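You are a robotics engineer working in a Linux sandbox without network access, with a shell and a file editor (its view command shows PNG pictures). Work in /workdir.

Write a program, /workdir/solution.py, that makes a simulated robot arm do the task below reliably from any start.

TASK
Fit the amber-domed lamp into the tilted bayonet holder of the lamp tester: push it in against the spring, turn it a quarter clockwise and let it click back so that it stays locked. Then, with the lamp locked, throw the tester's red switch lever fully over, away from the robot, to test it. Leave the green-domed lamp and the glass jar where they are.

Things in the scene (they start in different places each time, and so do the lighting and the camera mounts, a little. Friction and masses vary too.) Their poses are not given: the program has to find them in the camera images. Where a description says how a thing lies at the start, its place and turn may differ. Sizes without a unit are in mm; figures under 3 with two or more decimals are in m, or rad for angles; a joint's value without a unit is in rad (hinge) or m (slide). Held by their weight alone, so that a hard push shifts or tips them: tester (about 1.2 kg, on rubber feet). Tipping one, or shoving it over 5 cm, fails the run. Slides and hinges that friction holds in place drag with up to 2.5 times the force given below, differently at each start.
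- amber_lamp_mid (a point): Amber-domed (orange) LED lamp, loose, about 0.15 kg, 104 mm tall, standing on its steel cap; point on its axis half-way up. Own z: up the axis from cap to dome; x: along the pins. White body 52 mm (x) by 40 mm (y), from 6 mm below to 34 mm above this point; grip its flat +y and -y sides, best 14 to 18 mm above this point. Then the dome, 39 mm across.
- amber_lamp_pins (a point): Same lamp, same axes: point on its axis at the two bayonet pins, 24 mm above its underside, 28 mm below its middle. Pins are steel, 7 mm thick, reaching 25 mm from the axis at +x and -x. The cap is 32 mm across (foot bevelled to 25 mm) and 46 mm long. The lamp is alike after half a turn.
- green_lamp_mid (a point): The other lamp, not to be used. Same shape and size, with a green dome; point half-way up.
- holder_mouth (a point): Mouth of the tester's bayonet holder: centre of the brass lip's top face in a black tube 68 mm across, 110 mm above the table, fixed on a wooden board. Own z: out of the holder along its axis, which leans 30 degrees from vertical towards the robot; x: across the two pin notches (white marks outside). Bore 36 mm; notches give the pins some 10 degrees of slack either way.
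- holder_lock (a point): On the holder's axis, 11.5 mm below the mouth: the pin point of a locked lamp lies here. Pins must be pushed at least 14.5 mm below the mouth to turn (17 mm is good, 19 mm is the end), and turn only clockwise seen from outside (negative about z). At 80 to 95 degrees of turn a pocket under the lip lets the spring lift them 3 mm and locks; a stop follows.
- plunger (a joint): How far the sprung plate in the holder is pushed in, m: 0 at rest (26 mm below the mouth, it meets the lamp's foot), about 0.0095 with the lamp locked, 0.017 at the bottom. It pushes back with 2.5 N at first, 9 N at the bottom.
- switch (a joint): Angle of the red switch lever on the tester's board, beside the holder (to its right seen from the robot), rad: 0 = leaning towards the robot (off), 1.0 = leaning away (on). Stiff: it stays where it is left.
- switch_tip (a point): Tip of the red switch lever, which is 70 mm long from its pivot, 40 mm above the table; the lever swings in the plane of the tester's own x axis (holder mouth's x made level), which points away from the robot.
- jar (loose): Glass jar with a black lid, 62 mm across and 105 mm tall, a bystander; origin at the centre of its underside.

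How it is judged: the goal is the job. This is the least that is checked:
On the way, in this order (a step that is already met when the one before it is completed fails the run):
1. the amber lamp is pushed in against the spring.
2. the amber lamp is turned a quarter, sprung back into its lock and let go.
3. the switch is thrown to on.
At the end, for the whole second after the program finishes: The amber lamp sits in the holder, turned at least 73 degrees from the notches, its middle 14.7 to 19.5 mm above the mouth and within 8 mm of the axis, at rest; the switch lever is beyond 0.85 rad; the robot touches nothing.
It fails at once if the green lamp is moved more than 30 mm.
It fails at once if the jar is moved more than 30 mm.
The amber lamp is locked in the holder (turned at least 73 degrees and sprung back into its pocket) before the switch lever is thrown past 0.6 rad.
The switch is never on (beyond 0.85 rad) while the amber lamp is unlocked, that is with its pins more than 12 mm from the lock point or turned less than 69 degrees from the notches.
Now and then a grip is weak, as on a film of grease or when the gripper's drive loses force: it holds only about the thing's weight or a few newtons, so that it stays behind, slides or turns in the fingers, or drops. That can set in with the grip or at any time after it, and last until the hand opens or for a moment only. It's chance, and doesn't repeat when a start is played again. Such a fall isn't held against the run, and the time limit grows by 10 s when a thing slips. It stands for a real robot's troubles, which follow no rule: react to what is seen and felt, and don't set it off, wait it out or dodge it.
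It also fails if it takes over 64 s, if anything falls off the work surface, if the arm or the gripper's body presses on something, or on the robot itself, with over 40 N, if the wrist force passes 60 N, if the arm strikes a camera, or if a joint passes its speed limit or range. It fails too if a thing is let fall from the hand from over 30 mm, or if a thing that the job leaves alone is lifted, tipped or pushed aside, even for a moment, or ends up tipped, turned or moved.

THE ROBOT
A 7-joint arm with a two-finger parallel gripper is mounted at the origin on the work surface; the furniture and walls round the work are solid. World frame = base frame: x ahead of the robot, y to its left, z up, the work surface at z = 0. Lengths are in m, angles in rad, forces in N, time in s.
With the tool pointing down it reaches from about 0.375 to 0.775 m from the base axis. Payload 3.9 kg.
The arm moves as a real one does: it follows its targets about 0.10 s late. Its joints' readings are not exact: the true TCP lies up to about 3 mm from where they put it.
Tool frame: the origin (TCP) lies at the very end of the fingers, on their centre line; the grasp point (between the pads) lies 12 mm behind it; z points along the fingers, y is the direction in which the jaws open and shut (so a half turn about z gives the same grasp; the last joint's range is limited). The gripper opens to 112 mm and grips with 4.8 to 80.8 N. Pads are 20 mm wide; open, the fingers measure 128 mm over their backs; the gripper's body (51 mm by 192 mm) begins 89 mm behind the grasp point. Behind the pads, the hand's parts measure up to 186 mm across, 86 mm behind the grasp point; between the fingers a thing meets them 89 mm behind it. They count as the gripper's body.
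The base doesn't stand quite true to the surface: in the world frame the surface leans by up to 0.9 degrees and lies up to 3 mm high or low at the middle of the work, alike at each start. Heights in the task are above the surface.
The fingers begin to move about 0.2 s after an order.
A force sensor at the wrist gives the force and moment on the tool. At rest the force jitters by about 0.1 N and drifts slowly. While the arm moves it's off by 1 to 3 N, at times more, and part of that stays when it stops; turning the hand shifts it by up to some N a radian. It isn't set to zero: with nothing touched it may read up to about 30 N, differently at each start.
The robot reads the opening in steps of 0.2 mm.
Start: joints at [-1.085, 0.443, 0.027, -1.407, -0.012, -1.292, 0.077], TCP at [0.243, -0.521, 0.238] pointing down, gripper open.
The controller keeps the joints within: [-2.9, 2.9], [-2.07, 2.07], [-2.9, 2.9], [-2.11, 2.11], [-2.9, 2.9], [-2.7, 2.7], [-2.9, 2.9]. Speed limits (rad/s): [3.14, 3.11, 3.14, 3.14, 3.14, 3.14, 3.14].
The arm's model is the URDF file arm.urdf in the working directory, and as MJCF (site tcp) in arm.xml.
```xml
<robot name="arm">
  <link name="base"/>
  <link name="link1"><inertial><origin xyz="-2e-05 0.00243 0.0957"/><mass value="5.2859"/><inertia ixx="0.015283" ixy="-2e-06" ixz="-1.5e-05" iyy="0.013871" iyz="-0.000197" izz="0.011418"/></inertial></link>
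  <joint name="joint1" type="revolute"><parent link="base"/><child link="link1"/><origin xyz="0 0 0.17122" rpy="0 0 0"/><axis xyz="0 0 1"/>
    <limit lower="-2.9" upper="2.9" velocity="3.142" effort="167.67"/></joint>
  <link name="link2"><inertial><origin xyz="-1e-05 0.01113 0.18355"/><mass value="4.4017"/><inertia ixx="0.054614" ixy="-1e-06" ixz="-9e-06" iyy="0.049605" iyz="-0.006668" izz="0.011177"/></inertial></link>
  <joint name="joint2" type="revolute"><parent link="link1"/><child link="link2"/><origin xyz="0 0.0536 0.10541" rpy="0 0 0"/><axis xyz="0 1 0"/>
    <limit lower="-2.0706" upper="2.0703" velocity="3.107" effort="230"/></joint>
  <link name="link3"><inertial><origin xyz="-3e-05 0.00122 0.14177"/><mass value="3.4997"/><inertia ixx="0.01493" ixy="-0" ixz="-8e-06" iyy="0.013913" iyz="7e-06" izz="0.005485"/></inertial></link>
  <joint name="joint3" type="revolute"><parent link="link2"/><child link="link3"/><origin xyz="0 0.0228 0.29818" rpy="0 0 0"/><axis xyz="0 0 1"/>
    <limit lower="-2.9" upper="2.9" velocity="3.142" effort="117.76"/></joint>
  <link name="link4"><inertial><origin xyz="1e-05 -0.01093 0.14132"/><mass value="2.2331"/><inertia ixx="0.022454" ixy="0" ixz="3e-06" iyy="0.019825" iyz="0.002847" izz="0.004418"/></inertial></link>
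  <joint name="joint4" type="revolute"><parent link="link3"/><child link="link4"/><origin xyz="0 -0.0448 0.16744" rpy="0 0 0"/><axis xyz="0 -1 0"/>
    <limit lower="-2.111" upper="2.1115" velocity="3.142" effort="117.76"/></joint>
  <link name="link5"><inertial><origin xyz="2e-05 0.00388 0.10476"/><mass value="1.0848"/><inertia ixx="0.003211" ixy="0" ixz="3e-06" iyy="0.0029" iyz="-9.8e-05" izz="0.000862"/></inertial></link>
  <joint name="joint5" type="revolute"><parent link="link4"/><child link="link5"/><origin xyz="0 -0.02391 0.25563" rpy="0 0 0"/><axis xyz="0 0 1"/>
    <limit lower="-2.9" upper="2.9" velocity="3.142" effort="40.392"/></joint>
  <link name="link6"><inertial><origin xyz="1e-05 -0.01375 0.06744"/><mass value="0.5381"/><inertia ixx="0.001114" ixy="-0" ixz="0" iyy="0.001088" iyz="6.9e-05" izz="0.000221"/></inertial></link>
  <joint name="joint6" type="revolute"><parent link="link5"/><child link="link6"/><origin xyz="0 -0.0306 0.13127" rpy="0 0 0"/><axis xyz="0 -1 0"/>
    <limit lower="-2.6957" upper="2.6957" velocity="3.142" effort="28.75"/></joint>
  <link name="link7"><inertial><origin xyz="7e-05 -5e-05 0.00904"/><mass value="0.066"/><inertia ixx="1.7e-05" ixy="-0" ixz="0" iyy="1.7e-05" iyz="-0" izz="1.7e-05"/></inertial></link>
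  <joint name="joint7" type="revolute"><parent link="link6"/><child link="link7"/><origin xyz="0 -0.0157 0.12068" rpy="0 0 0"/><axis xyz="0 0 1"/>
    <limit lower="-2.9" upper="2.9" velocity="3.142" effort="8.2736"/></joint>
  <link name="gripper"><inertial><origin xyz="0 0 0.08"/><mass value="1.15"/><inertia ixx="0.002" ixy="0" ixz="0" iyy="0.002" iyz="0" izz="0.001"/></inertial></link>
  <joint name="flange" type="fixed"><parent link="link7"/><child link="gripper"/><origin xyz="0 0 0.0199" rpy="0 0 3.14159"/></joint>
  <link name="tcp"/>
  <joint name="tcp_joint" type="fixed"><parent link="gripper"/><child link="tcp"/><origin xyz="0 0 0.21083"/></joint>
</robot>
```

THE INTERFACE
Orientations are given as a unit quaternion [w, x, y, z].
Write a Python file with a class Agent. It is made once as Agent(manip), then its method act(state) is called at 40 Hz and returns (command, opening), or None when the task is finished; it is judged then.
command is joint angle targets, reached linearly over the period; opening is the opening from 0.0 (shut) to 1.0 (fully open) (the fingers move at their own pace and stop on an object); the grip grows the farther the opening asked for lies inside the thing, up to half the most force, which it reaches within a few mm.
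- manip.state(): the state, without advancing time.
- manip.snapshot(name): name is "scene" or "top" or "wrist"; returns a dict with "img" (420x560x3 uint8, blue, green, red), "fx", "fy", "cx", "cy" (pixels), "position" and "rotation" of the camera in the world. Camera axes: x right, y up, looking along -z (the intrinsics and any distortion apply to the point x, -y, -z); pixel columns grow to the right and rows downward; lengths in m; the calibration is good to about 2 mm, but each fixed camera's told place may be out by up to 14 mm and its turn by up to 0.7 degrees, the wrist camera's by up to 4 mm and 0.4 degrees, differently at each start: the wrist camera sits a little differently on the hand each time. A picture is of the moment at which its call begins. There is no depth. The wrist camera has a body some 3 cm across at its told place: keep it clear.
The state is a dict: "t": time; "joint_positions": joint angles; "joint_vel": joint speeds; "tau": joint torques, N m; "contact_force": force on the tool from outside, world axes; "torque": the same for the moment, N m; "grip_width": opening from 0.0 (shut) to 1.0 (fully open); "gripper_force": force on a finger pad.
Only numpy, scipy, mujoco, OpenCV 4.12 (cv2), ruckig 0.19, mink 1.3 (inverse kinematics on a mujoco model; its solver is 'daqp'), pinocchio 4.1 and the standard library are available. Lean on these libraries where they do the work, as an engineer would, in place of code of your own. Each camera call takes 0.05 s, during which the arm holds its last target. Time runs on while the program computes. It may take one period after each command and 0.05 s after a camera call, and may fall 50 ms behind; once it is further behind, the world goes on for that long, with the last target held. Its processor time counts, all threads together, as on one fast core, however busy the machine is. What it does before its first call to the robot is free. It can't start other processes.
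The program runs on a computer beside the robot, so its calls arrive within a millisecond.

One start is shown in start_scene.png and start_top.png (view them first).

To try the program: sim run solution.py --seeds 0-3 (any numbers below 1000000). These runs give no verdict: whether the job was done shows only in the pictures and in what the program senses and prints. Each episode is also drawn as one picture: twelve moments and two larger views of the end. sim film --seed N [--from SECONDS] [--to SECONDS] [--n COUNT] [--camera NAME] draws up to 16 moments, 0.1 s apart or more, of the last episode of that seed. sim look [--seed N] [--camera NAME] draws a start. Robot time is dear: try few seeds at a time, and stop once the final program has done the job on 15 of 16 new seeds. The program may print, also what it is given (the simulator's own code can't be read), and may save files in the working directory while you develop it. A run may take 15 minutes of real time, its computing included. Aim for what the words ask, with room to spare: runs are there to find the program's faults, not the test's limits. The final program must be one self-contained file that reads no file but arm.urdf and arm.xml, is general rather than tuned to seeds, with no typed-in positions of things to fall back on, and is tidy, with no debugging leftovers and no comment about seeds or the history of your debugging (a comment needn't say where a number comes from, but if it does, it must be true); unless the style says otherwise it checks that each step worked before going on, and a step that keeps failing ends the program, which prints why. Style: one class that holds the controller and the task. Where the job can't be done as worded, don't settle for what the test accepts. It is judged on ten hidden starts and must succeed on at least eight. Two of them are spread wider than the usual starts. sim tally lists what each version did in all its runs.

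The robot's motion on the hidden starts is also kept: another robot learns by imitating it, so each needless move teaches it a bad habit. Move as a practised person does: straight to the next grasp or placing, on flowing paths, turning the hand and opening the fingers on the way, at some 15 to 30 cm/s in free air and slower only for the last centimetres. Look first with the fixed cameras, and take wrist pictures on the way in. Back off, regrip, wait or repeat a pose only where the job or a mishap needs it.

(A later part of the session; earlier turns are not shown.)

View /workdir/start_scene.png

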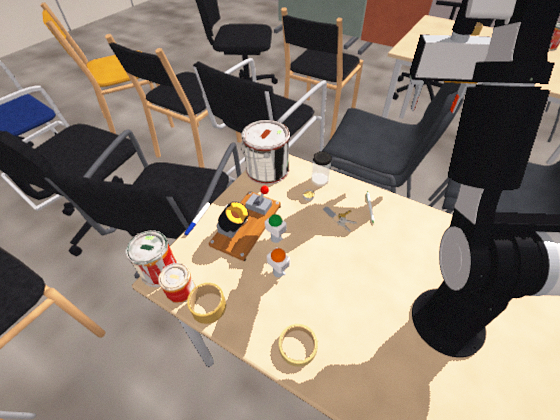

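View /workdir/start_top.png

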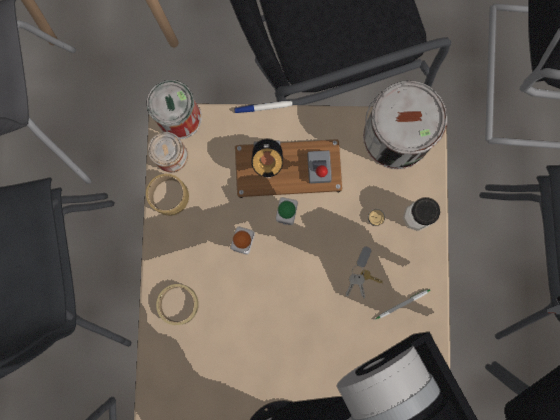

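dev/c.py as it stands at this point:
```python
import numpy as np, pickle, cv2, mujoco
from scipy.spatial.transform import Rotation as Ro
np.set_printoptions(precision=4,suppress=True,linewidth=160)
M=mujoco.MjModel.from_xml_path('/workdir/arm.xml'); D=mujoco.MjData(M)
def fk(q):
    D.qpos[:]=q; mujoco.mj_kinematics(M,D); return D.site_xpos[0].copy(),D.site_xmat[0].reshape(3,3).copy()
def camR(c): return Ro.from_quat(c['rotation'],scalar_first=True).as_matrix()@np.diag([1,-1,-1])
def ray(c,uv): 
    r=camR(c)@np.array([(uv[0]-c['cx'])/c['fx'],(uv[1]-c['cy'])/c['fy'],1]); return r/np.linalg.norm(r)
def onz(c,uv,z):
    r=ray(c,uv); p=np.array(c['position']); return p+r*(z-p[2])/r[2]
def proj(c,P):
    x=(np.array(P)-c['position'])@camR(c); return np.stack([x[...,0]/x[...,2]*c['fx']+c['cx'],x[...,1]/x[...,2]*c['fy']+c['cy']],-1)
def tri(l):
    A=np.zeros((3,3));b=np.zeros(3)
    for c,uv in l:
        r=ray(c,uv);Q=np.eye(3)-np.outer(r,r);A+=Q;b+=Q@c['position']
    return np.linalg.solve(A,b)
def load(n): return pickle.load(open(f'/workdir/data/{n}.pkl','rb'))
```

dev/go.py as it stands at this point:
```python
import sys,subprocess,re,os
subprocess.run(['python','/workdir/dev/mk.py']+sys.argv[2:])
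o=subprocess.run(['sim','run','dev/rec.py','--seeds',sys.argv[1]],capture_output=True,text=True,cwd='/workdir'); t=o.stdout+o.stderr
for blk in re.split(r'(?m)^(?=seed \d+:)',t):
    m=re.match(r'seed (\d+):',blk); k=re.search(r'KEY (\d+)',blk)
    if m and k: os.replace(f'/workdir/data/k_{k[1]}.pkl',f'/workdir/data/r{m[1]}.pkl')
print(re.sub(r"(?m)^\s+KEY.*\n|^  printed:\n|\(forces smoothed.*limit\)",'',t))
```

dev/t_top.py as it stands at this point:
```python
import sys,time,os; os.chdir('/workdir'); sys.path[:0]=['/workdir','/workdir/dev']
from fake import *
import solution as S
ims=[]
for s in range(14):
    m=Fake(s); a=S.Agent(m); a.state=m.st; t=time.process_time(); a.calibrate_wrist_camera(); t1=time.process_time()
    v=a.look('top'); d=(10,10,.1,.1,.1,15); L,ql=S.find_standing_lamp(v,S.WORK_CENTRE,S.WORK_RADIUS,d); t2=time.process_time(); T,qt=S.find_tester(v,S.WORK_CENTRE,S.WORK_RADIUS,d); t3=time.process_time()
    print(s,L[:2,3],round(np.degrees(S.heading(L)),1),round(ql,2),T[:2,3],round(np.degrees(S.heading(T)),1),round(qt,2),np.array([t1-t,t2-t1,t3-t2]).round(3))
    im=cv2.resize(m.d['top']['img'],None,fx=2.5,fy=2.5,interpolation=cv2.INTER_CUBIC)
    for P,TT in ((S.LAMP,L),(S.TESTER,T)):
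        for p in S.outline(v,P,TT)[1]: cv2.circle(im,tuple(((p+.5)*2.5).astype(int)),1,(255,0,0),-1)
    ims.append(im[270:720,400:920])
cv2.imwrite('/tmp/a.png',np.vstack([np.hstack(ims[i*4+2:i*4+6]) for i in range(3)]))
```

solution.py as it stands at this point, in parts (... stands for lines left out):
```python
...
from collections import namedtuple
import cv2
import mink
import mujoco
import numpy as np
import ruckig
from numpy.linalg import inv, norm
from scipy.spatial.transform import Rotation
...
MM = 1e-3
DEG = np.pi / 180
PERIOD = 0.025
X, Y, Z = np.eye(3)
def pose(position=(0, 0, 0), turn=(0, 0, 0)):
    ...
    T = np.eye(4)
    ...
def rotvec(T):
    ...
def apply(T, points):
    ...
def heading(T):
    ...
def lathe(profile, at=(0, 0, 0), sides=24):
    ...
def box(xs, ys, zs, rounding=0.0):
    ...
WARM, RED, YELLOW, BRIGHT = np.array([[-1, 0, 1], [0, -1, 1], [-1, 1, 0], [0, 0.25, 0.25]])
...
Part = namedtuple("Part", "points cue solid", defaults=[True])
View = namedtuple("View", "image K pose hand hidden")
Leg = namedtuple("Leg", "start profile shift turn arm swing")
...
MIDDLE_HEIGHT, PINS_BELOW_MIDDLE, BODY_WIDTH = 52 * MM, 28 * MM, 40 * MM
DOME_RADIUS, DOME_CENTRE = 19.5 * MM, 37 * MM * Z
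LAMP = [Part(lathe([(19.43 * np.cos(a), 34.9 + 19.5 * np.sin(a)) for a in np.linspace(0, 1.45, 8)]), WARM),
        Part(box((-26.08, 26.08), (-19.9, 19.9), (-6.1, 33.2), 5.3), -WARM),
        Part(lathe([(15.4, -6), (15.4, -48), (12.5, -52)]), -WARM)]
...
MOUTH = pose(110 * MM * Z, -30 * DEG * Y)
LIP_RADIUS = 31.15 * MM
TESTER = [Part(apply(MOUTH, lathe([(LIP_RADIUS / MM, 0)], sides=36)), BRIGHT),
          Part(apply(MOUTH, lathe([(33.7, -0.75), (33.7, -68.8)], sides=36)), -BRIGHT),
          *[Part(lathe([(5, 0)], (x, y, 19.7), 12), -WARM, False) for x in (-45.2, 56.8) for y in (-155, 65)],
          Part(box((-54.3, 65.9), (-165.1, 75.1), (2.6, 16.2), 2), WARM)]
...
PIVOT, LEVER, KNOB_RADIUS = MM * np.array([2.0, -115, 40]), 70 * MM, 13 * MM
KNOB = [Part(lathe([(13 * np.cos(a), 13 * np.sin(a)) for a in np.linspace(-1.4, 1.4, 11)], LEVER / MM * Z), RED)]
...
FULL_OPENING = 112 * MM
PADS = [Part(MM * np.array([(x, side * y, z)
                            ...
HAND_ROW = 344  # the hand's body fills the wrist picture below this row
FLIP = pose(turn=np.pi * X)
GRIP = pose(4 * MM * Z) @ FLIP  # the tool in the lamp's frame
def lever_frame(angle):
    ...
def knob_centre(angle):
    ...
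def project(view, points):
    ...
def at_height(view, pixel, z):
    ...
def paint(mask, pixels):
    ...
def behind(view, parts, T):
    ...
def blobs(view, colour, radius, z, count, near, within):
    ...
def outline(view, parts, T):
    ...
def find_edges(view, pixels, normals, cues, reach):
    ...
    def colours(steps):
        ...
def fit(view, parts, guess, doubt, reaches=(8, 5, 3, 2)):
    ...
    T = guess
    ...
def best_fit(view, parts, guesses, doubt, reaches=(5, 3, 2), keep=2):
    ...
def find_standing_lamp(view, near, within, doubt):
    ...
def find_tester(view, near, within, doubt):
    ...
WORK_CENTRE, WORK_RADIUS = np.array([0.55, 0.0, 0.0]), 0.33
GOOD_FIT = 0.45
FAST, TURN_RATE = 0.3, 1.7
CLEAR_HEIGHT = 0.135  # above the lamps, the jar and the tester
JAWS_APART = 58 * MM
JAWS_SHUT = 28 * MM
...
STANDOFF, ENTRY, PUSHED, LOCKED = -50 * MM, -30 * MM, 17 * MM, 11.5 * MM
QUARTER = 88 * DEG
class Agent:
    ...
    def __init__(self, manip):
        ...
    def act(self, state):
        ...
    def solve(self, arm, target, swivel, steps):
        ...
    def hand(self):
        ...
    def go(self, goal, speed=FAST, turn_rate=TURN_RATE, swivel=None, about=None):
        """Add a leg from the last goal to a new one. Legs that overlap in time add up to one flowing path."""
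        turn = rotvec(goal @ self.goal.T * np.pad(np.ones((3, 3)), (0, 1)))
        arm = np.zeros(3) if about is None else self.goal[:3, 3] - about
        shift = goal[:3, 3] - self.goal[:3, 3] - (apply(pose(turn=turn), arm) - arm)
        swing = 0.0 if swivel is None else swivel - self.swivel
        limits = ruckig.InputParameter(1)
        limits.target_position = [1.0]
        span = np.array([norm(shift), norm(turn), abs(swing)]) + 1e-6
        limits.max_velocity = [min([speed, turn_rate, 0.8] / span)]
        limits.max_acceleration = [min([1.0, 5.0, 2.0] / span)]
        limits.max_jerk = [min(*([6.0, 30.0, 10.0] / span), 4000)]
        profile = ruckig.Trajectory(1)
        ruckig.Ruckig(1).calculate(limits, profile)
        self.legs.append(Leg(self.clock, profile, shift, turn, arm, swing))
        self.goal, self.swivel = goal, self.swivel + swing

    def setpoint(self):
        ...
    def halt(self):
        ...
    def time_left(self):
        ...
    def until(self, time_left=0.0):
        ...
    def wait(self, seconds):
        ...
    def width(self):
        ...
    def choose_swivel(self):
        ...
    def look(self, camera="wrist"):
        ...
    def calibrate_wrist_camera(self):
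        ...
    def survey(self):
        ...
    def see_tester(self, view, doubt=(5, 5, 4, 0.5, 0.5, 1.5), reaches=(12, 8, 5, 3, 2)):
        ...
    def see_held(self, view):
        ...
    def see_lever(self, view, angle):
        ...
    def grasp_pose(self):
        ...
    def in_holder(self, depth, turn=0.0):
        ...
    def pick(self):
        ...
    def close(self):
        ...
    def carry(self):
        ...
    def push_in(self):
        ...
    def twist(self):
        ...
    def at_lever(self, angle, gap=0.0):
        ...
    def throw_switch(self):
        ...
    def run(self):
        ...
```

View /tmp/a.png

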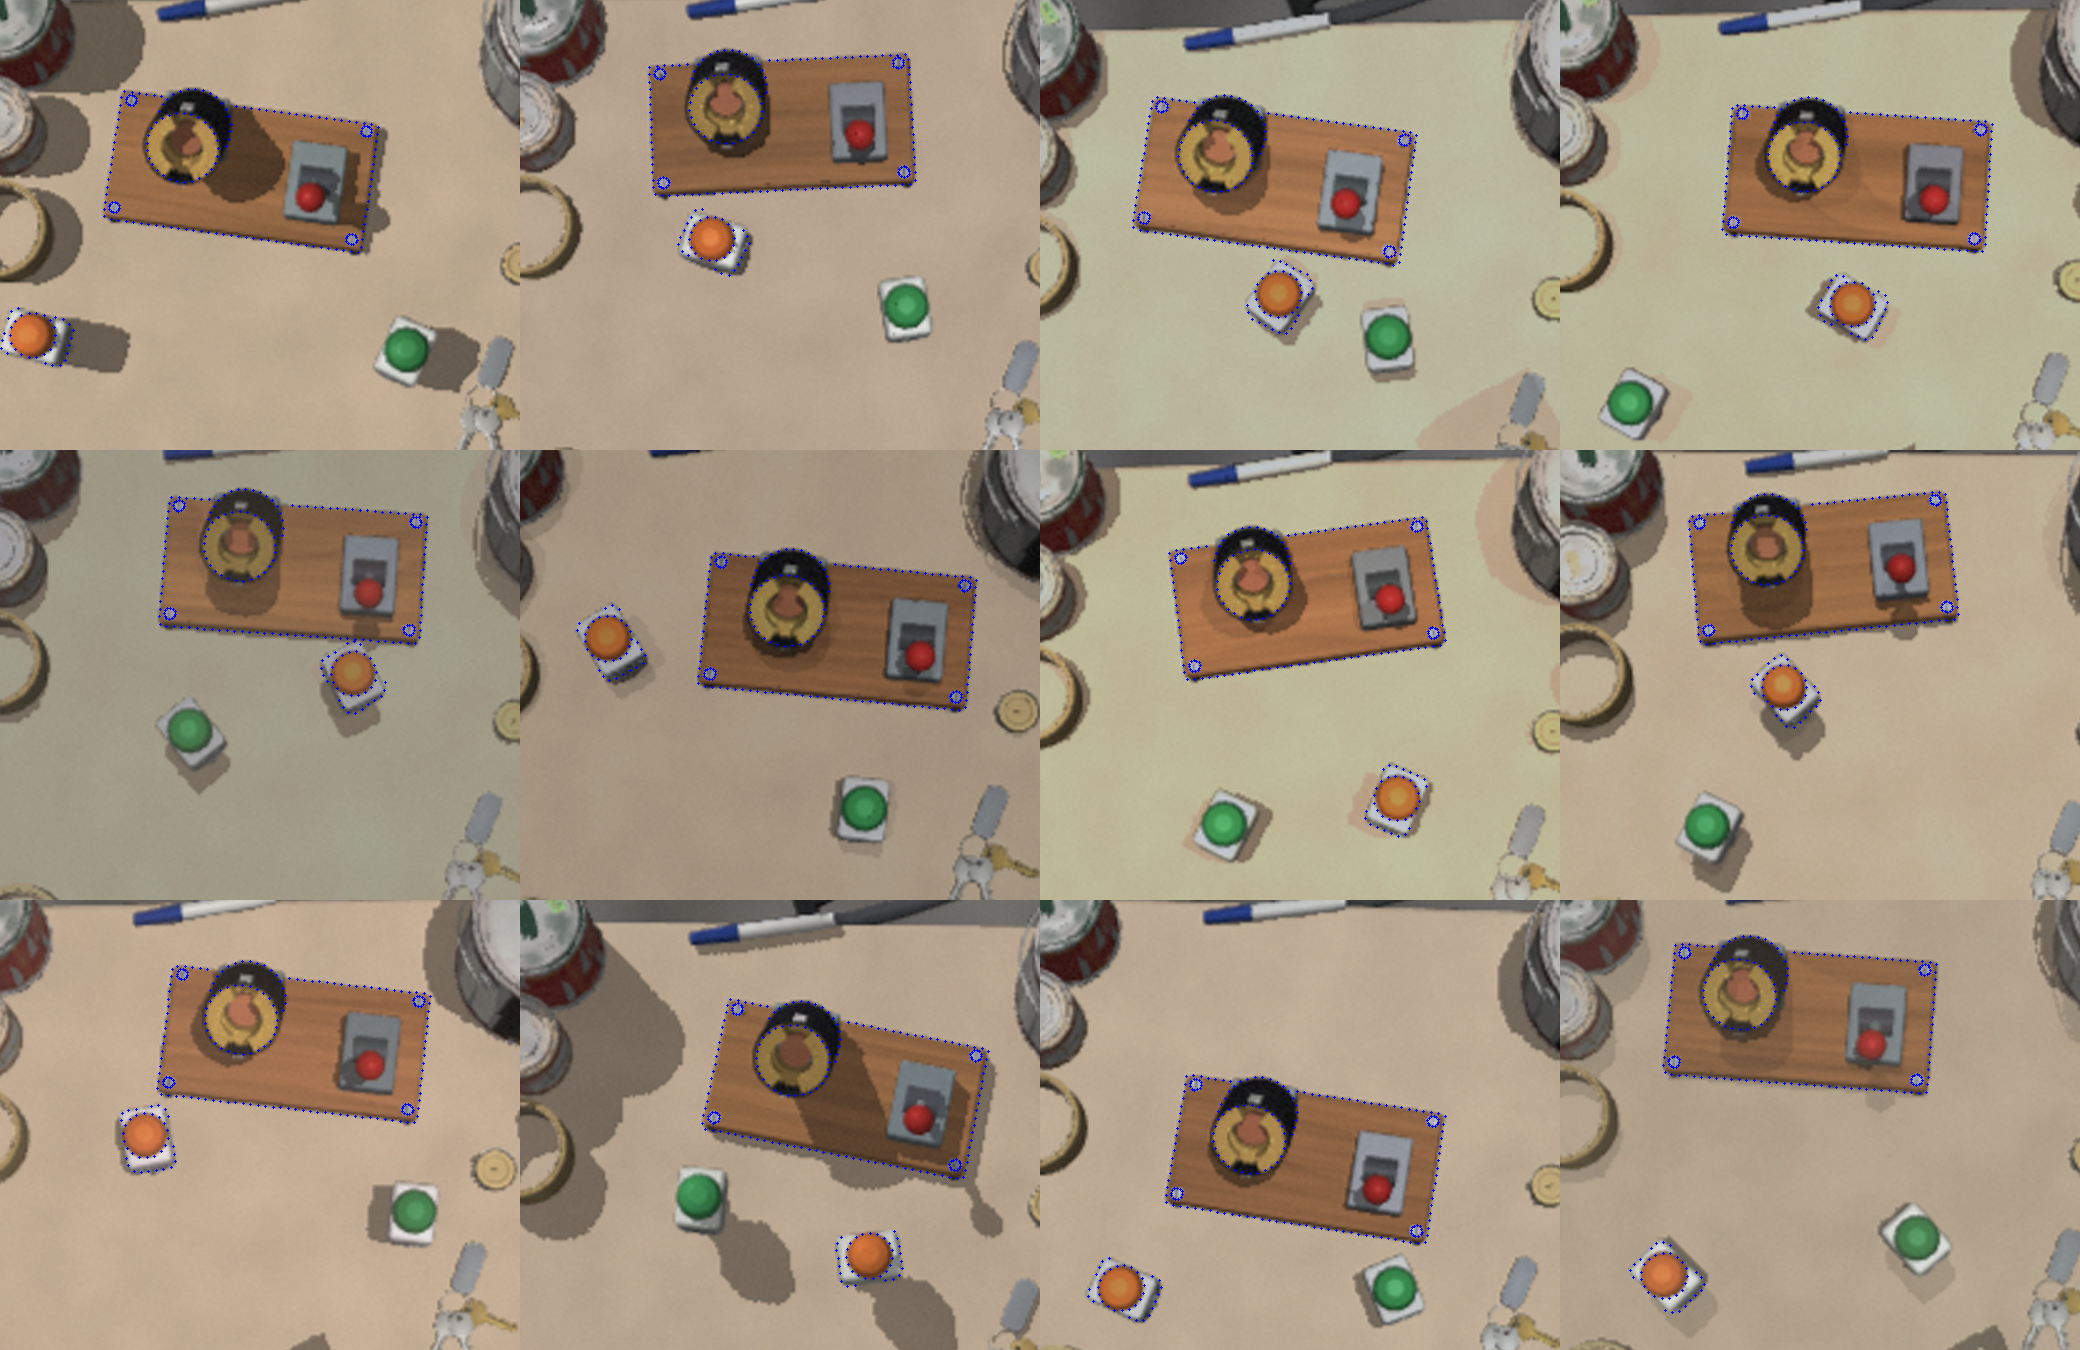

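```bash
cd /workdir; cat > dev/bottom.py <<'E'
def push_in(self):
    rest = self.state["contact_force"]
    self.go(self.in_holder(13*MM), speed=0.04)
    while self.time_left() > 0:
        if norm(self.state["contact_force"] - rest) > 18:
            self.halt(); return False
        yield
    self.go(self.in_holder(24*MM), speed=0.005)
    while self.time_left() > 0:
        if norm(self.state["contact_force"] - rest) > 15: self.halt()
        yield
    h=self.held; self.see_held(self.look()); self.held=h
    self.go(self.goal@pose(-2.3*MM*Z)); yield from self.until(); yield from self.wait(.2)
    global PUSHED, LOCKED
    PUSHED=PINS_BELOW_MIDDLE-(inv(self.tester@MOUTH)@self.goal@self.held)[2,3]; LOCKED=PUSHED-5.5*MM; print('pushed',PUSHED)
    return True
Agent.push_in=push_in
E
cat > dev/an.py <<'E'
import sys,os; os.chdir('/workdir'); sys.path[:0]=['/workdir','/workdir/dev']
from c import *
import solution as S
from solution import inv,norm
def H(st):
    p,R=fk(st['joint_positions']); T=np.eye(4); T[:3,:3]=R; T[:3,3]=p; return T
def s6(T): return np.r_[T[:3,3]*1e3,np.degrees(S.rotvec(T))].round(1)
def fits(r):
    for i,k,g,T,q in r['fits']:
        v=r['views'][i]; c=r['pics'][i]; x=''
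        if k=='LAMP' and v['hand'] is not None: x=f"inhand {s6(inv(v['hand'])@T@S.GRIP)}"
        if k=='TESTER': x=str(s6(T))
        print(i,f"{c['st']['t']:.2f}",c['where'],k,round(q,2),'d',s6(inv(g)@T),x)
def pics(r,out='/tmp/a.png',sel=None,k=1.25):
    ims=[]
    for i,c in enumerate(r['pics']):
        if (sel is None and (c['name']!='wrist' or i==0)) or (sel and i not in sel): continue
        im=cv2.resize(c['img'],None,fx=k,fy=k,interpolation=cv2.INTER_CUBIC)
        for j,kk,g,T,q in r['fits']:
            if j==i:
                v=S.View(**r['views'][i])._replace(image=c['img'].astype('f4')+15); _,px,n,cu=S.outline(v,getattr(S,kk),T)
                if len(px)==0: continue
                gp,cl=S.find_edges(v,px,n,cu,2)
                for p,a,b in list(zip(px,gp,cl))[::2]: cv2.circle(im,tuple(np.round(((p+.5)*k-.5)*8).astype(int)),7,(0,255,0) if abs(a)<1 and b>.5 else (255,0,255),-1,cv2.LINE_AA,3)
        cv2.putText(im,f"{i} {c['st']['t']:.2f} {c['where']}",(5,im.shape[0]-10),0,.6,(0,255,255),1); ims.append(im)
    w=3 if k<1.6 else 2
    while len(ims)%w: ims.append(ims[0]*0)
    cv2.imwrite(out,np.vstack([np.hstack(ims[i:i+w]) for i in range(0,len(ims),w)]))
def trace(r,t0,t1,n=4):
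    L=r['log']; f0=None
    for a,b in list(zip(L,L[1:]))[::n]:
        st=a['st']
        if not t0<=st['t']<=t1: continue
        if f0 is None: f0=st['contact_force']
        h=H(st); m=a['tester']@S.MOUTH; e=inv(m)@h@(a['held'] if a['held'] is not None else np.eye(4))@S.pose((0,0,-.028))
        print(f"{st['t']:.2f} {a['where'][-14:]:14s} v{norm((H(b['st'])-h)[:3,3])/(b['st']['t']-st['t']):.3f} pins",(e[:3,3]*1e3).round(1),round(np.degrees(S.heading(e))),'F',(m[:3,:3].T@(st['contact_force']-f0)).round(1),'Mz',round(st['torque']@h[:3,2],2),'w',round(st['grip_width']*112,1),round(st['gripper_force'],1))
if __name__=='__main__':
    r=load('r'+sys.argv[1]); fits(r); pics(r)
    if len(sys.argv)>2: trace(r,*map(float,sys.argv[2:4]),*map(int,sys.argv[4:]))
E
python dev/go.py 0 dev/bottom.py; python dev/an.py 0 2.5 30
```

View /tmp/a.png

```text
seed 0: ran (14.82 s)
  peaks : {'wrist_N': 14.79, 'joint_speed': 0.56}
    pushed 0.013698929606204356
seed 0 drawn, picture: /workdir/pics/film_19_0.png
1 run

0 0.00  PADS 0.93 d [-1.2  1.3 -0.5  0.1  0.  -0. ] 
1 0.00  LAMP 0.87 d [ 0.2 -0.1 -0.   0.   0.  -6.8] 
1 0.00  LAMP 0.79 d [ 0.6  0.2 -0.   0.  -0.  -2.3] 
1 0.00  TESTER 0.93 d [-0.   0.3  0.  -0.   0.  -0.6] [574.3  88.4   0.   -0.    0.  -11.6]
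1 0.00  TESTER 0.15 d [-3.8 -2.9 -0.   0.   0.   2.9] [642.7 178.4  -0.   -0.   -0.  -11.2]
2 2.60 pick LAMP 0.96 d [-0.1  0.2 -0.2  0.1 -0.  -0.2] inhand [  6.3 -43.8 111.4  -0.4  -0.3 -10.9]
2 2.60 pick LAMP 0.95 d [-0.3  0.2 -1.2  0.  -0.   1.9] inhand [  6.3 -43.8 111.3  -0.4  -0.2 -10.8]
3 3.12 pick LAMP 0.98 d [ 0.3 -0.1 -0.1  0.  -0.   0. ] inhand [-3.1  2.  80.1 -0.5 -1.3 -0.5]
4 4.28 carry LAMP 0.87 d [ 0.8  0.4  0.7 -0.1  0.3 -0.1] inhand [ 0.5 -0.1 -0.1 -0.1 -0.4  0.1]
5 5.28 carry LAMP 0.85 d [-0.1 -0.   0.1 -0.1  0.2 -0.1] inhand [ 0.4 -0.1 -0.2 -0.2 -0.6  0.2]
5 5.28 carry TESTER 0.96 d [-1.1  1.3 -5.3 -0.   0.3  0.4] [562.7  90.6  -5.3  -0.    0.3 -11.2]
6 5.80 carry LAMP 0.89 d [-0.2 -0.  -0.1 -0.1  0.1 -0.1] inhand [ 0.3 -0.  -0.1 -0.2 -0.7  0.3]
6 5.80 carry TESTER 0.97 d [ 0.4 -0.3 -0.1  0.  -0.   0. ] [563.   90.3  -5.4  -0.    0.3 -11.2]
7 7.92 push_in LAMP 0.94 d [ 0.1 -0.1  0.2 -0.   0.1 -0. ] inhand [ 0.3  0.  -0.2 -0.3 -0.8  0.3]
8 10.28 twist LAMP 0.89 d [ 0.8 -0.2 -0.2 -0.3 -0.1  0.5] inhand [ 1.1  0.2  0.2 -0.6 -0.6 -0.2]
8 10.28 twist TESTER 0.97 d [ 3.8 -0.5  0.4 -0.1 -0.3 -0.5] [566.6  89.   -5.   -0.1  -0.  -11.6]
8 10.28 twist KNOB 1.0 d [ 0.  -0.1  0.   0.   3.1 -0. ] 
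9 12.57 throw_switch KNOB 1.0 d [-0.   1.4  0.  -0.  -2.3  0. ] 
2.50 pick/until     v0.297 pins [-55.6 -54.5 132. ] 12 F [0. 0. 0.] Mz 0.0 w 58.0 0.0
2.60 pick/wait      v0.230 pins [-44.1 -24.8 121.6] 16 F [ 0.6 -0.6  0.1] Mz -0.0 w 58.0 0.0
2.75 pick           v0.127 pins [-42.8   1.2 115.9] 19 F [ 1.4  1.4 -1.6] Mz 0.0 w 58.0 0.0
2.85 pick           v0.090 pins [-45.   12.9 115.4] 21 F [ 1.4 -0.1  0.7] Mz 0.01 w 58.0 0.0
2.95 pick           v0.087 pins [-46.8  20.  112.9] 24 F [2.9 1.3 1. ] Mz 0.01 w 58.0 0.0
3.05 pick           v0.149 pins [-55.1  21.4 105.2] 26 F [ 1.6 -0.8  1.8] Mz 0.01 w 58.0 0.0
3.20 ck/close/until v0.109 pins [-69.3  22.5  87.4] 27 F [-0.2 -0.3 -0.8] Mz 0.02 w 58.0 0.0
3.30 ck/close/until v0.139 pins [-75.1  23.6  77.8] 28 F [ 1.3 -0.   0.3] Mz 0.01 w 58.0 0.0
3.40 ck/close/until v0.163 pins [-82.3  23.8  64.6] 28 F [ 0.9 -0.7  1.1] Mz 0.01 w 58.0 0.0
3.50 ck/close/until v0.158 pins [-90.4  23.7  50.5] 28 F [ 0.9  0.7 -1. ] Mz 0.0 w 58.0 0.0
3.60 ck/close/until v0.117 pins [-97.7  23.4  37.9] 28 F [-0.6  0.3 -1. ] Mz 0.0 w 58.0 0.0
3.70 pick/close     v0.046 pins [-102.2   22.4   30.1] 28 F [ 0.6 -0.2 -0.3] Mz 0.01 w 58.0 0.0
3.80 pick/close     v0.005 pins [-103.2   21.7   27.8] 28 F [ 0.9  0.  -0.1] Mz 0.01 w 58.0 0.0
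3.90 pick/close     v0.008 pins [-102.6   21.3   27.7] 28 F [ 0.9 -0.2 -0.2] Mz 0.02 w 52.9 0.0
4.00 pick/close     v0.001 pins [-102.3   20.9   27.6] 28 F [ 1.2 -1.  -0.1] Mz -0.01 w 41.4 0.0
4.10 carry/wait     v0.005 pins [-132.7   20.3  -24.9] 28 F [ 5.4 -0.5  6.1] Mz 0.02 w 39.7 40.3
4.20 carry/wait     v0.026 pins [-132.4   19.6  -24.9] 28 F [2.4 1.2 0.4] Mz 0.01 w 39.7 40.3
4.35 carry/until    v0.084 pins [-129.9   15.6  -17.8] 28 F [-0.1 -1.1 -1.5] Mz 0.01 w 39.7 40.3
4.45 carry/until    v0.188 pins [-123.4   15.    -8.3] 28 F [-0.5  0.9 -3.6] Mz 0.01 w 39.7 40.3
4.55 carry/until    v0.276 pins [-111.6   14.5   11.1] 28 F [ 0.   1.7 -3.4] Mz 0.01 w 39.7 40.3
4.65 carry/until    v0.292 pins [-96.8  15.4  35.7] 27 F [ 0.9  0.2 -1.9] Mz 0.02 w 39.7 40.3
4.75 carry/until    v0.245 pins [-81.6  17.7  58.1] 27 F [ 1.7 -0.4 -0.1] Mz 0.01 w 39.7 40.3
4.85 carry/until    v0.170 pins [-69.3  19.8  77.6] 24 F [ 0.4 -1.4  0.3] Mz 0.01 w 39.7 40.3
4.95 carry/until    v0.081 pins [-59.3  20.3  85.5] 23 F [1.2 0.8 0.1] Mz -0.01 w 39.7 40.3
5.05 carry/until    v0.112 pins [-49.8  17.5  81.9] 19 F [ 0.3 -0.1 -1. ] Mz -0.01 w 39.7 40.3
5.15 carry/until    v0.138 pins [-38.1  12.9  73.8] 14 F [-2.6 -1.  -1.5] Mz -0.02 w 39.7 40.3
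5.25 carry/until    v0.130 pins [-24.7   6.9  65.3] 9 F [ 1.2 -2.6 -0.7] Mz -0.02 w 39.7 40.3
5.40 carry/until    v0.083 pins [-8.   2.4 62.5] 4 F [-1.8  1.2 -1.5] Mz -0.03 w 39.7 40.3
5.50 carry/until    v0.055 pins [-0.4  0.7 58.2] 1 F [ 0.1 -0.5 -0.8] Mz -0.03 w 39.7 40.3
5.60 carry/until    v0.040 pins [ 1.2 -0.1 53.3] 0 F [ 0.1  0.5 -1.2] Mz -0.04 w 39.7 40.3
5.70 carry/until    v0.054 pins [ 0.8  0.9 49.8] 0 F [ 0.5 -0.2 -0.7] Mz -0.03 w 39.7 40.3
5.80 push_in        v0.076 pins [-1.2  2.4 44.2] 0 F [ 0.5  0.7 -1.2] Mz -0.04 w 39.7 40.3
5.95 push_in        v0.051 pins [-2.1  1.6 35.3] 0 F [ 1.   0.8 -1.4] Mz -0.03 w 39.7 40.3
6.05 push_in        v0.048 pins [-1.5  2.8 30.7] 0 F [ 0.5  0.7 -1.3] Mz -0.04 w 39.7 40.3
6.15 push_in        v0.050 pins [-1.6  1.5 26.1] 0 F [ 0.3  0.6 -1. ] Mz -0.04 w 39.7 40.3
6.25 push_in        v0.047 pins [-1.   0.1 21.6] 0 F [-0.2 -0.1 -1.1] Mz -0.03 w 39.7 40.3
6.35 push_in        v0.043 pins [ 0.2 -0.  17.3] 0 F [ 0.5  0.4 -0.8] Mz -0.04 w 39.7 40.3
6.45 push_in        v0.040 pins [ 0.2 -0.1 13.1] 0 F [ 0.1  0.7 -1.4] Mz -0.03 w 39.7 40.3
6.55 push_in        v0.041 pins [ 0.4 -0.4  9.1] 0 F [-0.2 -0.3 -1.2] Mz -0.04 w 39.7 40.3
6.65 push_in        v0.040 pins [ 0.3 -0.3  5.1] 0 F [ 0.6  0.4 -1.7] Mz -0.03 w 39.7 40.3
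6.75 push_in        v0.039 pins [ 0.3 -0.2  1. ] 0 F [0.3 0.5 0.9] Mz -0.03 w 39.7 40.3
6.85 push_in        v0.040 pins [ 0.4 -0.2 -2.9] 0 F [1.3 0.1 2.7] Mz -0.03 w 39.7 40.3
6.95 push_in        v0.040 pins [ 0.4 -0.2 -6.9] 0 F [ 0.7 -0.1  4.7] Mz -0.04 w 39.7 40.3
7.05 push_in        v0.031 pins [  0.5  -0.2 -10.7] 0 F [ 1.3 -0.2  5.6] Mz -0.04 w 39.7 40.3
7.15 push_in        v0.007 pins [  0.5  -0.2 -12.9] 0 F [1.5 1.1 6.5] Mz -0.02 w 39.7 40.3
7.25 push_in        v0.004 pins [  0.8   0.4 -13.1] 0 F [-0.5 -0.1  6.4] Mz -0.04 w 39.7 40.3
7.35 push_in        v0.005 pins [  1.    0.5 -13.4] 0 F [-0.1 -0.1  6.8] Mz -0.05 w 39.7 40.3
7.45 push_in        v0.005 pins [  1.    0.5 -13.9] 0 F [-0.3  0.8  6.8] Mz -0.03 w 39.7 40.3
7.55 push_in        v0.005 pins [  0.8   0.5 -14.4] 0 F [0.8 1.4 7. ] Mz -0.04 w 39.7 40.3
7.65 push_in        v0.005 pins [  0.7   0.4 -14.8] 0 F [1.  1.4 7.2] Mz -0.03 w 39.7 40.3
7.75 push_in        v0.006 pins [  0.6   0.2 -15.3] 0 F [1.  1.7 7.4] Mz -0.04 w 39.7 40.3
7.85 push_in        v0.004 pins [  0.6   0.2 -15.8] 0 F [0.9 1.  7.5] Mz -0.04 w 39.7 40.3
8.00 push_in/until  v0.000 pins [  0.8   0.1 -16. ] 0 F [-0.4  1.5 13.6] Mz -0.04 w 39.7 40.3
8.10 push_in/until  v0.000 pins [  0.8   0.1 -16. ] 0 F [-0.2  1.7 13.6] Mz -0.03 w 39.7 40.3
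8.20 push_in/until  v0.010 pins [  0.7  -0.3 -15.9] 0 F [ 0.3  2.4 11.5] Mz -0.03 w 39.7 40.3
8.30 push_in/wait   v0.000 pins [  0.5  -0.9 -15.9] 0 F [1.1 3.1 8.6] Mz -0.03 w 39.7 40.3
8.40 push_in/wait   v0.000 pins [  0.5  -1.  -15.9] 0 F [1.2 3.3 8.6] Mz -0.05 w 39.7 40.3
8.50 twist          v0.028 pins [  2.8  -1.8 -15.9] -3 F [-0.4  3.9  6.3] Mz -0.05 w 39.7 40.2
8.60 twist          v0.025 pins [  4.3  -1.6 -14.6] -8 F [-1.  -0.8  6.3] Mz -0.05 w 39.7 40.3
8.70 twist          v0.009 pins [  4.8  -0.6 -13.8] -11 F [0.  0.2 6.6] Mz -0.06 w 39.7 40.3
8.80 twist          v0.012 pins [  4.4  -2.  -13.6] -15 F [-0.7  4.4  5.6] Mz -0.06 w 39.7 40.2
8.90 twist          v0.004 pins [  4.2  -2.3 -13.3] -22 F [0.4 2.  1.5] Mz -0.1 w 39.7 40.3
9.00 twist          v0.008 pins [  3.9  -1.7 -13.1] -31 F [ 2.  -0.4  1. ] Mz -0.09 w 39.7 40.3
9.10 twist          v0.003 pins [  3.4  -1.1 -13.1] -41 F [0.8 0.3 2.8] Mz -0.07 w 39.7 40.3
9.20 twist          v0.005 pins [  2.8  -1.2 -13.3] -50 F [ 1.1 -0.5  5.4] Mz -0.05 w 39.7 40.3
9.30 twist          v0.007 pins [  2.1  -1.3 -13.7] -60 F [ 0.7 -0.   5.8] Mz -0.05 w 39.7 40.3
9.40 twist          v0.006 pins [  1.7  -1.4 -14.2] -69 F [1.7 0.2 8.3] Mz -0.04 w 39.7 40.3
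9.50 twist          v0.006 pins [  1.6  -1.7 -14.6] -77 F [3.1 1.6 7.3] Mz -0.06 w 39.7 40.3
9.60 twist          v0.005 pins [  1.7  -2.1 -15. ] -83 F [6.4 1.9 7.5] Mz -0.05 w 39.7 40.3
9.70 twist          v0.002 pins [  1.8  -2.3 -15.1] -86 F [5.4 2.6 7. ] Mz -0.06 w 39.7 40.3
9.80 twist/until    v0.002 pins [  1.8  -2.4 -15.2] -87 F [5.5 2.4 7. ] Mz -0.06 w 39.7 40.2
9.90 twist/until    v0.010 pins [  1.8  -2.1 -15. ] -88 F [3.6 0.7 6.2] Mz -0.04 w 39.7 40.3
10.00 twist          v0.027 pins [  2.2  -2.6 -13.3] -88 F [1.  2.3 5.7] Mz -0.03 w 39.7 40.3
10.10 twist          v0.018 pins [  2.9  -2.7 -11.1] -88 F [0.6 0.4 5.3] Mz -0.04 w 39.7 40.3
10.20 twist          v0.011 pins [ 2.7 -2.3 -9.8] -88 F [ 2.2  1.1 -0.2] Mz -0.03 w 42.6 0.0
10.35 ow_switch/wait v0.012 pins [-1.4 -1.4 -7.6] -88 F [ 2.5  0.  -0.4] Mz -0.03 w 56.3 0.0
10.45 ow_switch/wait v0.014 pins [-1.8 -0.6 -7.1] -86 F [ 2.1  0.8 -0.5] Mz -0.05 w 57.8 0.0
10.55 ow_switch/wait v0.048 pins [-2.5 -0.6 -6.6] -86 F [ 2.7  1.8 -0.1] Mz -0.03 w 58.0 0.0
10.65 w_switch/until v0.146 pins [-3.7 -9.  -6. ] -86 F [ 3.   1.2 -0.1] Mz -0.04 w 58.0 0.0
10.75 w_switch/until v0.202 pins [ -4.8 -27.1  -4.7] -87 F [ 2.  -1.3  0.8] Mz -0.04 w 58.0 0.0
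10.85 w_switch/until v0.209 pins [ -4.4 -47.1  -3.2] -87 F [ 1.2 -0.7 -0.9] Mz -0.04 w 58.0 0.0
10.95 w_switch/until v0.192 pins [ -7.9 -66.9  -1.6] -88 F [ 2.8 -0.  -1. ] Mz -0.04 w 58.0 0.0
11.05 w_switch/until v0.176 pins [ -9.2 -85.7  -0.2] -89 F [ 3.8  1.2 -1.2] Mz -0.04 w 58.0 0.0
11.15 w_switch/until v0.136 pins [ -10.  -101.4    0.3] -90 F [ 2.  -0.2  0.6] Mz -0.03 w 58.0 0.0
11.25 w_switch/until v0.130 pins [ -15.  -113.    -5.9] -91 F [ 3.2 -0.1  0.5] Mz -0.05 w 58.0 0.0
11.35 w_switch/until v0.116 pins [ -21.4 -115.1  -16.5] -91 F [ 1.6 -0.2  0. ] Mz -0.04 w 58.0 0.0
11.45 throw_switch   v0.095 pins [ -28.  -114.1  -25.3] -91 F [ 0.2 -0.4 -2. ] Mz -0.05 w 58.0 0.0
11.55 throw_switch   v0.050 pins [ -31.4 -114.2  -30.7] -90 F [ 1.5  0.5 -0.7] Mz -0.04 w 58.0 0.0
11.65 throw_switch   v0.075 pins [ -27.7 -112.6  -34.4] -91 F [2.6 0.8 0.4] Mz -0.03 w 58.0 0.0
11.75 throw_switch   v0.078 pins [ -22.2 -112.5  -38.1] -91 F [ 1.4 -0.4  2. ] Mz -0.03 w 58.0 0.9
11.85 throw_switch   v0.082 pins [ -16.1 -112.8  -42.2] -91 F [ 1.3 -0.2  2.2] Mz -0.03 w 58.0 0.8
11.95 throw_switch   v0.081 pins [  -9.9 -112.9  -46.3] -91 F [2.5 0.3 0.1] Mz -0.04 w 58.0 0.7
12.05 throw_switch   v0.081 pins [  -3.7 -112.9  -50.3] -91 F [0.9 1.  0.3] Mz -0.04 w 58.0 0.6
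12.15 throw_switch   v0.081 pins [   2.5 -112.9  -54.2] -91 F [2.4 0.6 0.2] Mz -0.05 w 58.0 0.5
12.25 throw_switch   v0.079 pins [   8.5 -112.8  -58.2] -91 F [ 0.5  1.7 -0.9] Mz -0.03 w 58.0 0.6
12.35 throw_switch   v0.073 pins [  14.4 -112.9  -62.1] -91 F [ 0.8  1.6 -1.6] Mz -0.05 w 58.0 0.6
12.45 throw_switch   v0.031 pins [  18.7 -113.6  -65.4] -91 F [ 0.8  1.4 -0.2] Mz -0.03 w 58.0 0.6
12.55 ow_switch/wait v0.001 pins [  19.5 -114.3  -66.3] -91 F [ 1.5  1.7 -0.4] Mz -0.02 w 58.0 0.5
12.70 ow_switch/wait v0.001 pins [  19.5 -114.4  -66.1] -91 F [ 1.6  0.6 -0.7] Mz -0.06 w 58.0 0.2
12.80 w_switch/until v0.022 pins [  18.5 -114.1  -65.6] -91 F [ 1.7  1.1 -0.2] Mz -0.04 w 58.0 0.0
12.90 w_switch/until v0.033 pins [  15.9 -114.6  -64.4] -91 F [ 1.4  0.9 -1. ] Mz -0.05 w 58.0 0.0
13.00 w_switch/until v0.075 pins [  13.6 -116.8  -61.3] -91 F [ 1.6 -0.3 -1.8] Mz -0.06 w 58.0 0.0
13.10 w_switch/until v0.179 pins [  18.3 -117.6  -50.8] -91 F [ 1.5  1.7 -1.9] Mz -0.04 w 58.0 0.0
13.20 w_switch/until v0.191 pins [  29.1 -117.2  -35. ] -91 F [2.4 0.7 0.5] Mz -0.05 w 58.0 0.0
13.30 w_switch/until v0.122 pins [  38.6 -116.7  -20.9] -91 F [ 3.2  0.8 -0.8] Mz -0.05 w 58.0 0.0
13.40 w_switch/until v0.031 pins [  43.3 -116.4  -13.7] -91 F [2.7 0.8 0.1] Mz -0.05 w 58.0 0.0
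```

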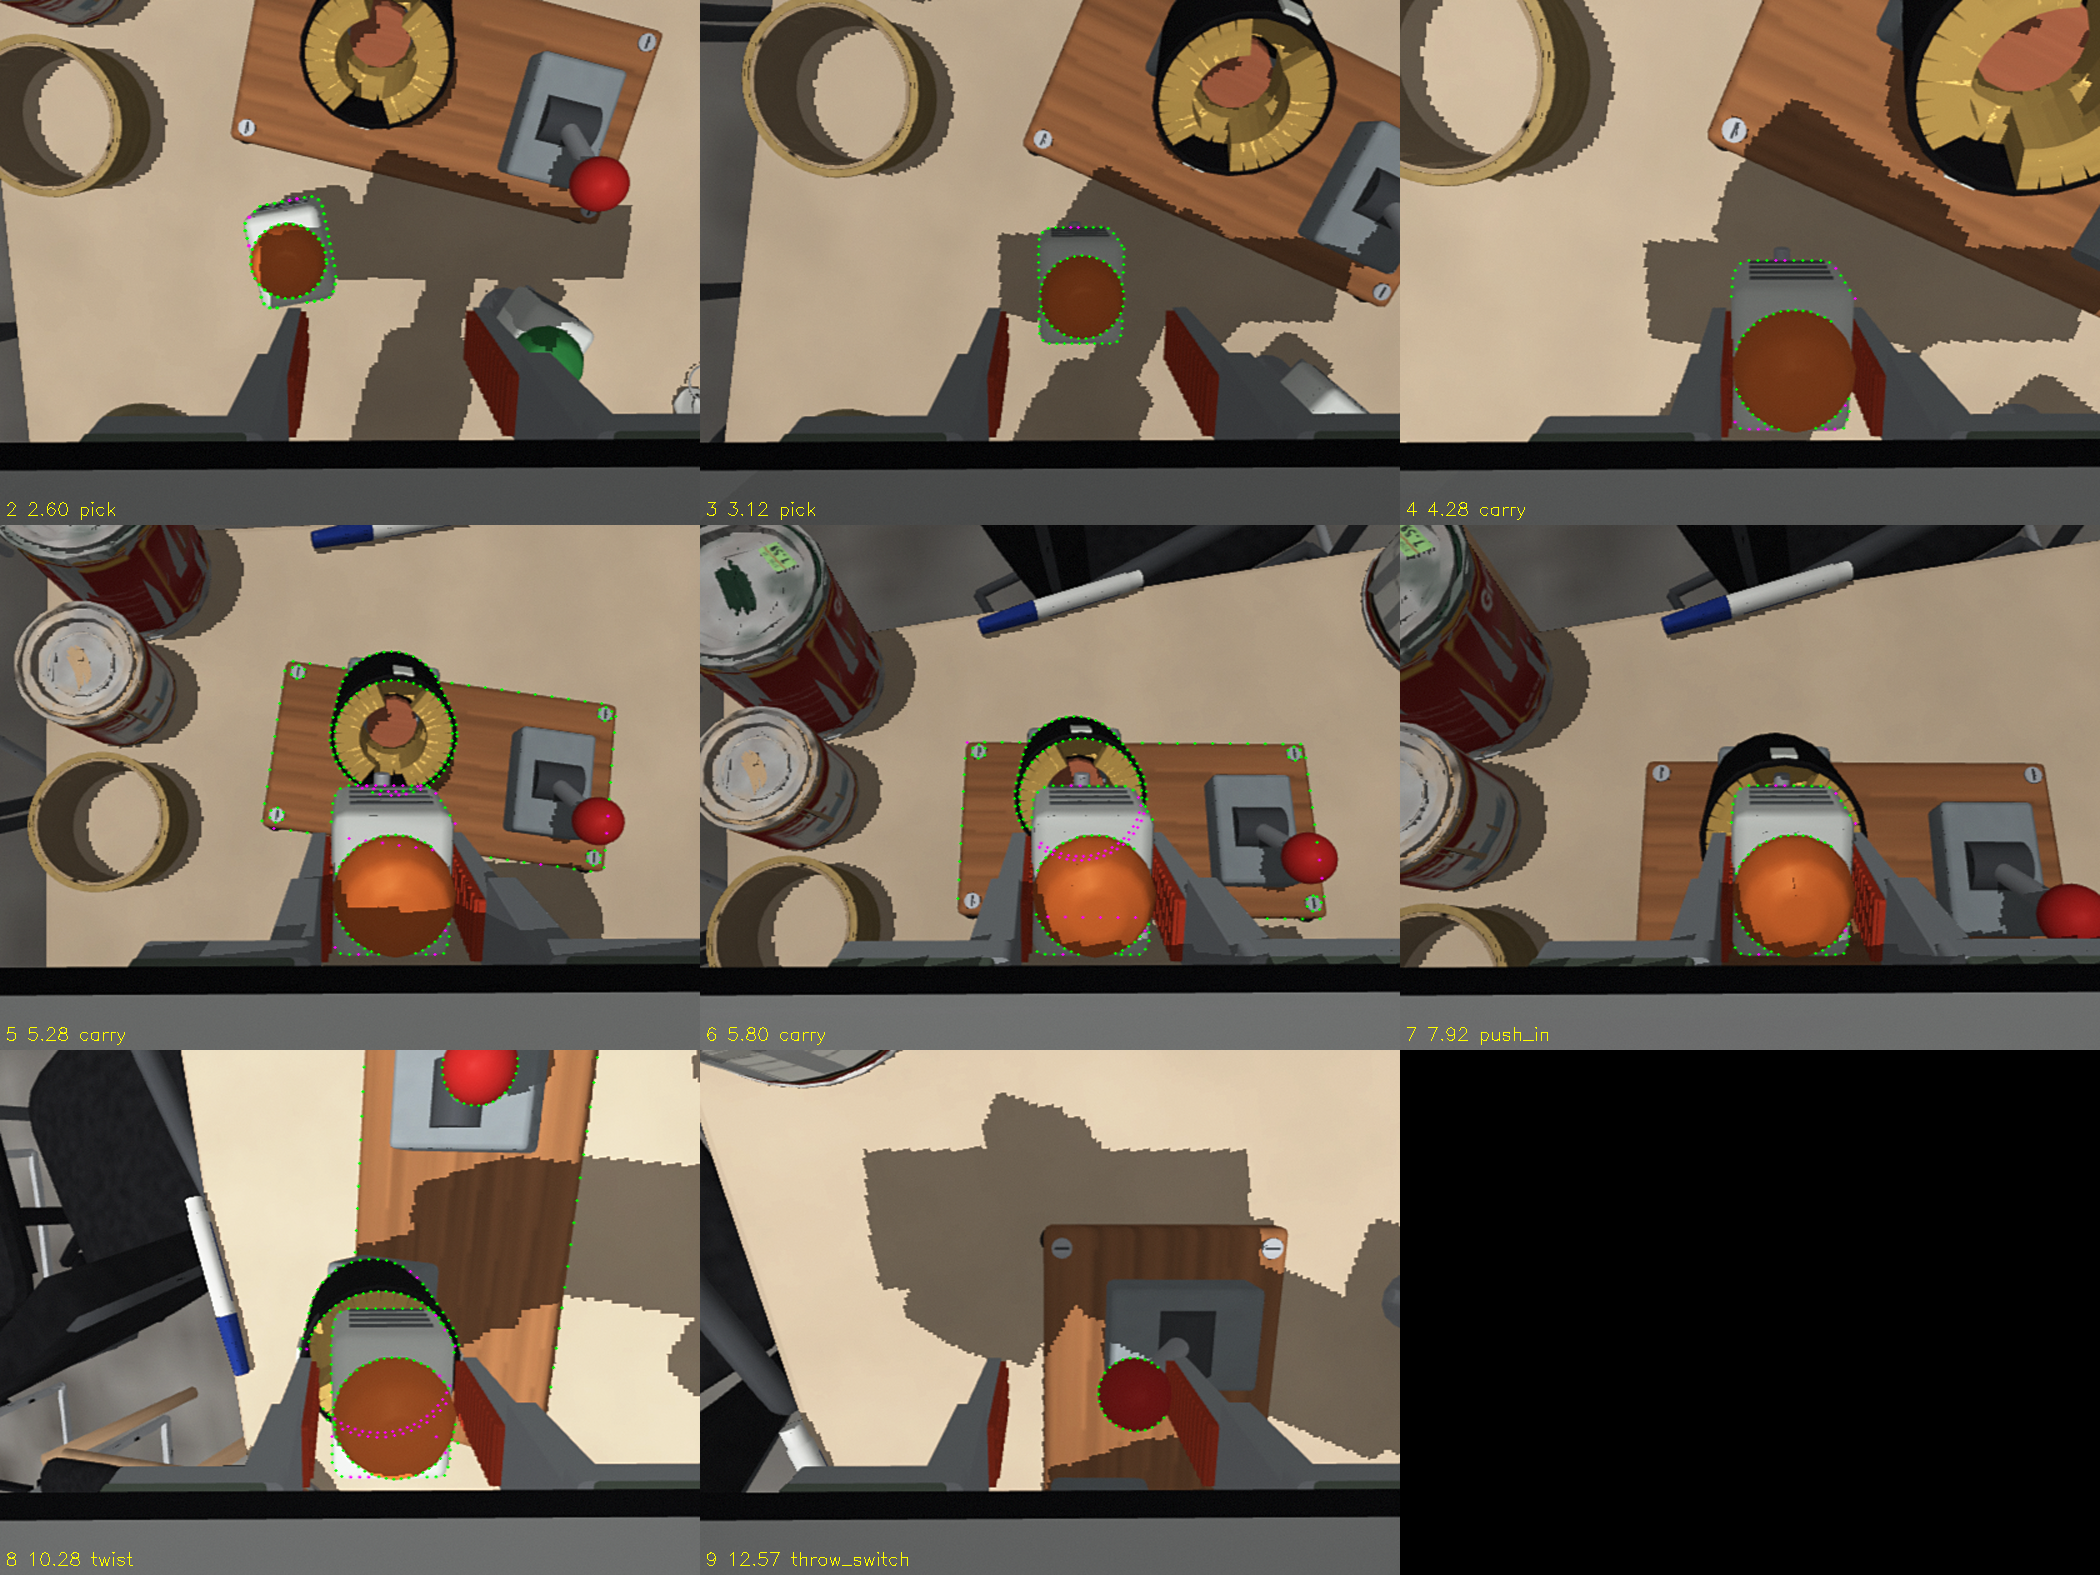

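```bash
cd /workdir; python - <<'E'
s=open('solution.py').read()
s=s.replace("rotvec(goal @ self.goal.T * np.pad(np.ones((3, 3)), (0, 1)))","rotvec(goal @ inv(self.goal))")
open('solution.py','w').write(s)
E
cat > dev/ba2.py <<'E'
from an import *
from scipy.optimize import least_squares
# edge observations of the tester in every probe view, then one joint adjustment
data=[]
for n,T0 in (('p1_0',S.pose((.563,.091,-.004),(0,0,-.196))),('p1_6',S.pose((.625,.05,-.004),(0,0,-.053)))):
    P=load(n)['pics'][1:]
    class Mn:
        def snapshot(s,k): return s.c
    m=Mn(); a=S.Agent(m); m.c=P[0]; a.state=P[0]['st']; a.calibrate_wrist_camera(); obs=[]
    for c in P[1:]:
        m.c=c; a.state=c['st']; v=a.look(); T,q=S.fit(v,S.TESTER,T0,(5,5,5,.5,.5,1),(10,6,3,2,2))
        pts,px,nn,cu=S.outline(v,S.TESTER,T); g,cl=S.find_edges(v,px,nn,cu,2); k=(abs(g)<1)&(cl>.8)
        obs.append((c['st']['joint_positions'],pts[k][::2],(px+nn*g[:,None])[k][::2],nn[k][::2],inv(H(c['st']))@v.hand))
    data.append((obs,a.mount,a.mount_error,T0,v.K))
for free in ([0,0,0,0],[1,0,0,0],[1,1,1,1]):
  def res(x):
    o=[];pr=[x[:4]*(1-np.array(free))*1e3]
    for i,(obs,mount,me,T0,K) in enumerate(data):
        y=x[4+19*i:23+19*i]; pr+=[y[:3]/.003*3,y[3:6]/.004*3,y[12:]/.002*3]
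        for q,pts,px,nn,dl in obs:
            cam=H(dict(joint_positions=q+y[12:]))@dl@mount@S.pose(y[:3],y[3:6]); p=S.apply(inv(cam)@T0@S.pose(y[6:9],y[9:12]),pts); u=p[:,:2]/p[:,2:]
            u=u*(1+x[3]*(u**2).sum(1,keepdims=True))
            o.append(((u*K[0,0]*(1+x[0])+K[:2,2]+x[1:3]*100-px)*nn).sum(1))
    return np.concatenate(o+pr)
  r=least_squares(res,np.zeros(42),x_scale=1e-3); x=r.x
  print(free,'rms',r.fun.std().round(3),'f',x[0],'c',x[1:3]*100,'k',x[3])
  for i in (0,1):
    y=x[4+19*i:23+19*i]; print('  he',y[:3]*1e3,np.degrees(y[3:6]),'pads',s6(data[i][2]),'T',s6(data[i][3]@S.pose(y[6:9],y[9:12])),'dq',y[12:]*1e3)
E
python dev/ba2.py
```

```text
[0, 0, 0, 0] rms 0.338 f -0.0008090602096338047 c [-0.0829  0.0296] k 0.0005187115878070339
  he [-2.4449 -1.5572  0.4136] [0.0222 0.2857 0.06  ] pads [-1.7 -1.3  0.2 -0.   0.1  0.1] T [566.4  89.1  -2.9  -0.4  -0.  -11.1] dq [-0.      0.7342 -1.0846  3.1687 -2.6432  2.4641 -0.1268]
  he [-2.307   0.2719  2.574 ] [0.107  0.1707 0.0102] pads [-1.5  0.2  2.6 -0.   0.   0.1] T [626.3  48.1  -2.8  -0.3   0.1  -2.9] dq [ 0.      0.7354 -0.9291  2.1061 -2.3303  1.593  -0.2242]
[1, 0, 0, 0] rms 0.338 f -0.001571370312333799 c [-0.0823  0.028 ] k 0.0004806267030179668
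  he [-2.4203 -1.5536  0.6196] [0.0216 0.2819 0.0572] pads [-1.7 -1.3  0.2 -0.   0.1  0.1] T [566.3  89.1  -3.   -0.4  -0.  -11.1] dq [-0.      0.7662 -1.07    3.1243 -2.7236  2.4042 -0.134 ]
  he [-2.3125  0.275   2.7782] [0.1064 0.1717 0.0066] pads [-1.5  0.2  2.6 -0.   0.   0.1] T [626.2  48.1  -2.8  -0.3   0.1  -2.9] dq [ 0.      0.7598 -0.988   2.1063 -2.3635  1.5196 -0.2411]
[1, 1, 1, 1] rms 0.333 f -0.0013221246107894553 c [-0.9367  0.2292] k 0.0026616361371470626
  he [-2.5822 -1.5123  0.3595] [0.0019 0.202  0.051 ] pads [-1.7 -1.3  0.2 -0.   0.1  0.1] T [566.1  89.2  -3.1  -0.4  -0.  -11.1] dq [ 0.      0.817  -0.9007  3.0514 -2.7877  2.278  -0.0801]
  he [-2.4485  0.283   2.6294] [0.0821 0.088  0.0042] pads [-1.5  0.2  2.6 -0.   0.   0.1] T [626.3  48.2  -2.8  -0.3   0.1  -2.9] dq [ 0.      0.8163 -0.8101  2.1906 -2.2414  1.6122 -0.1658]
```

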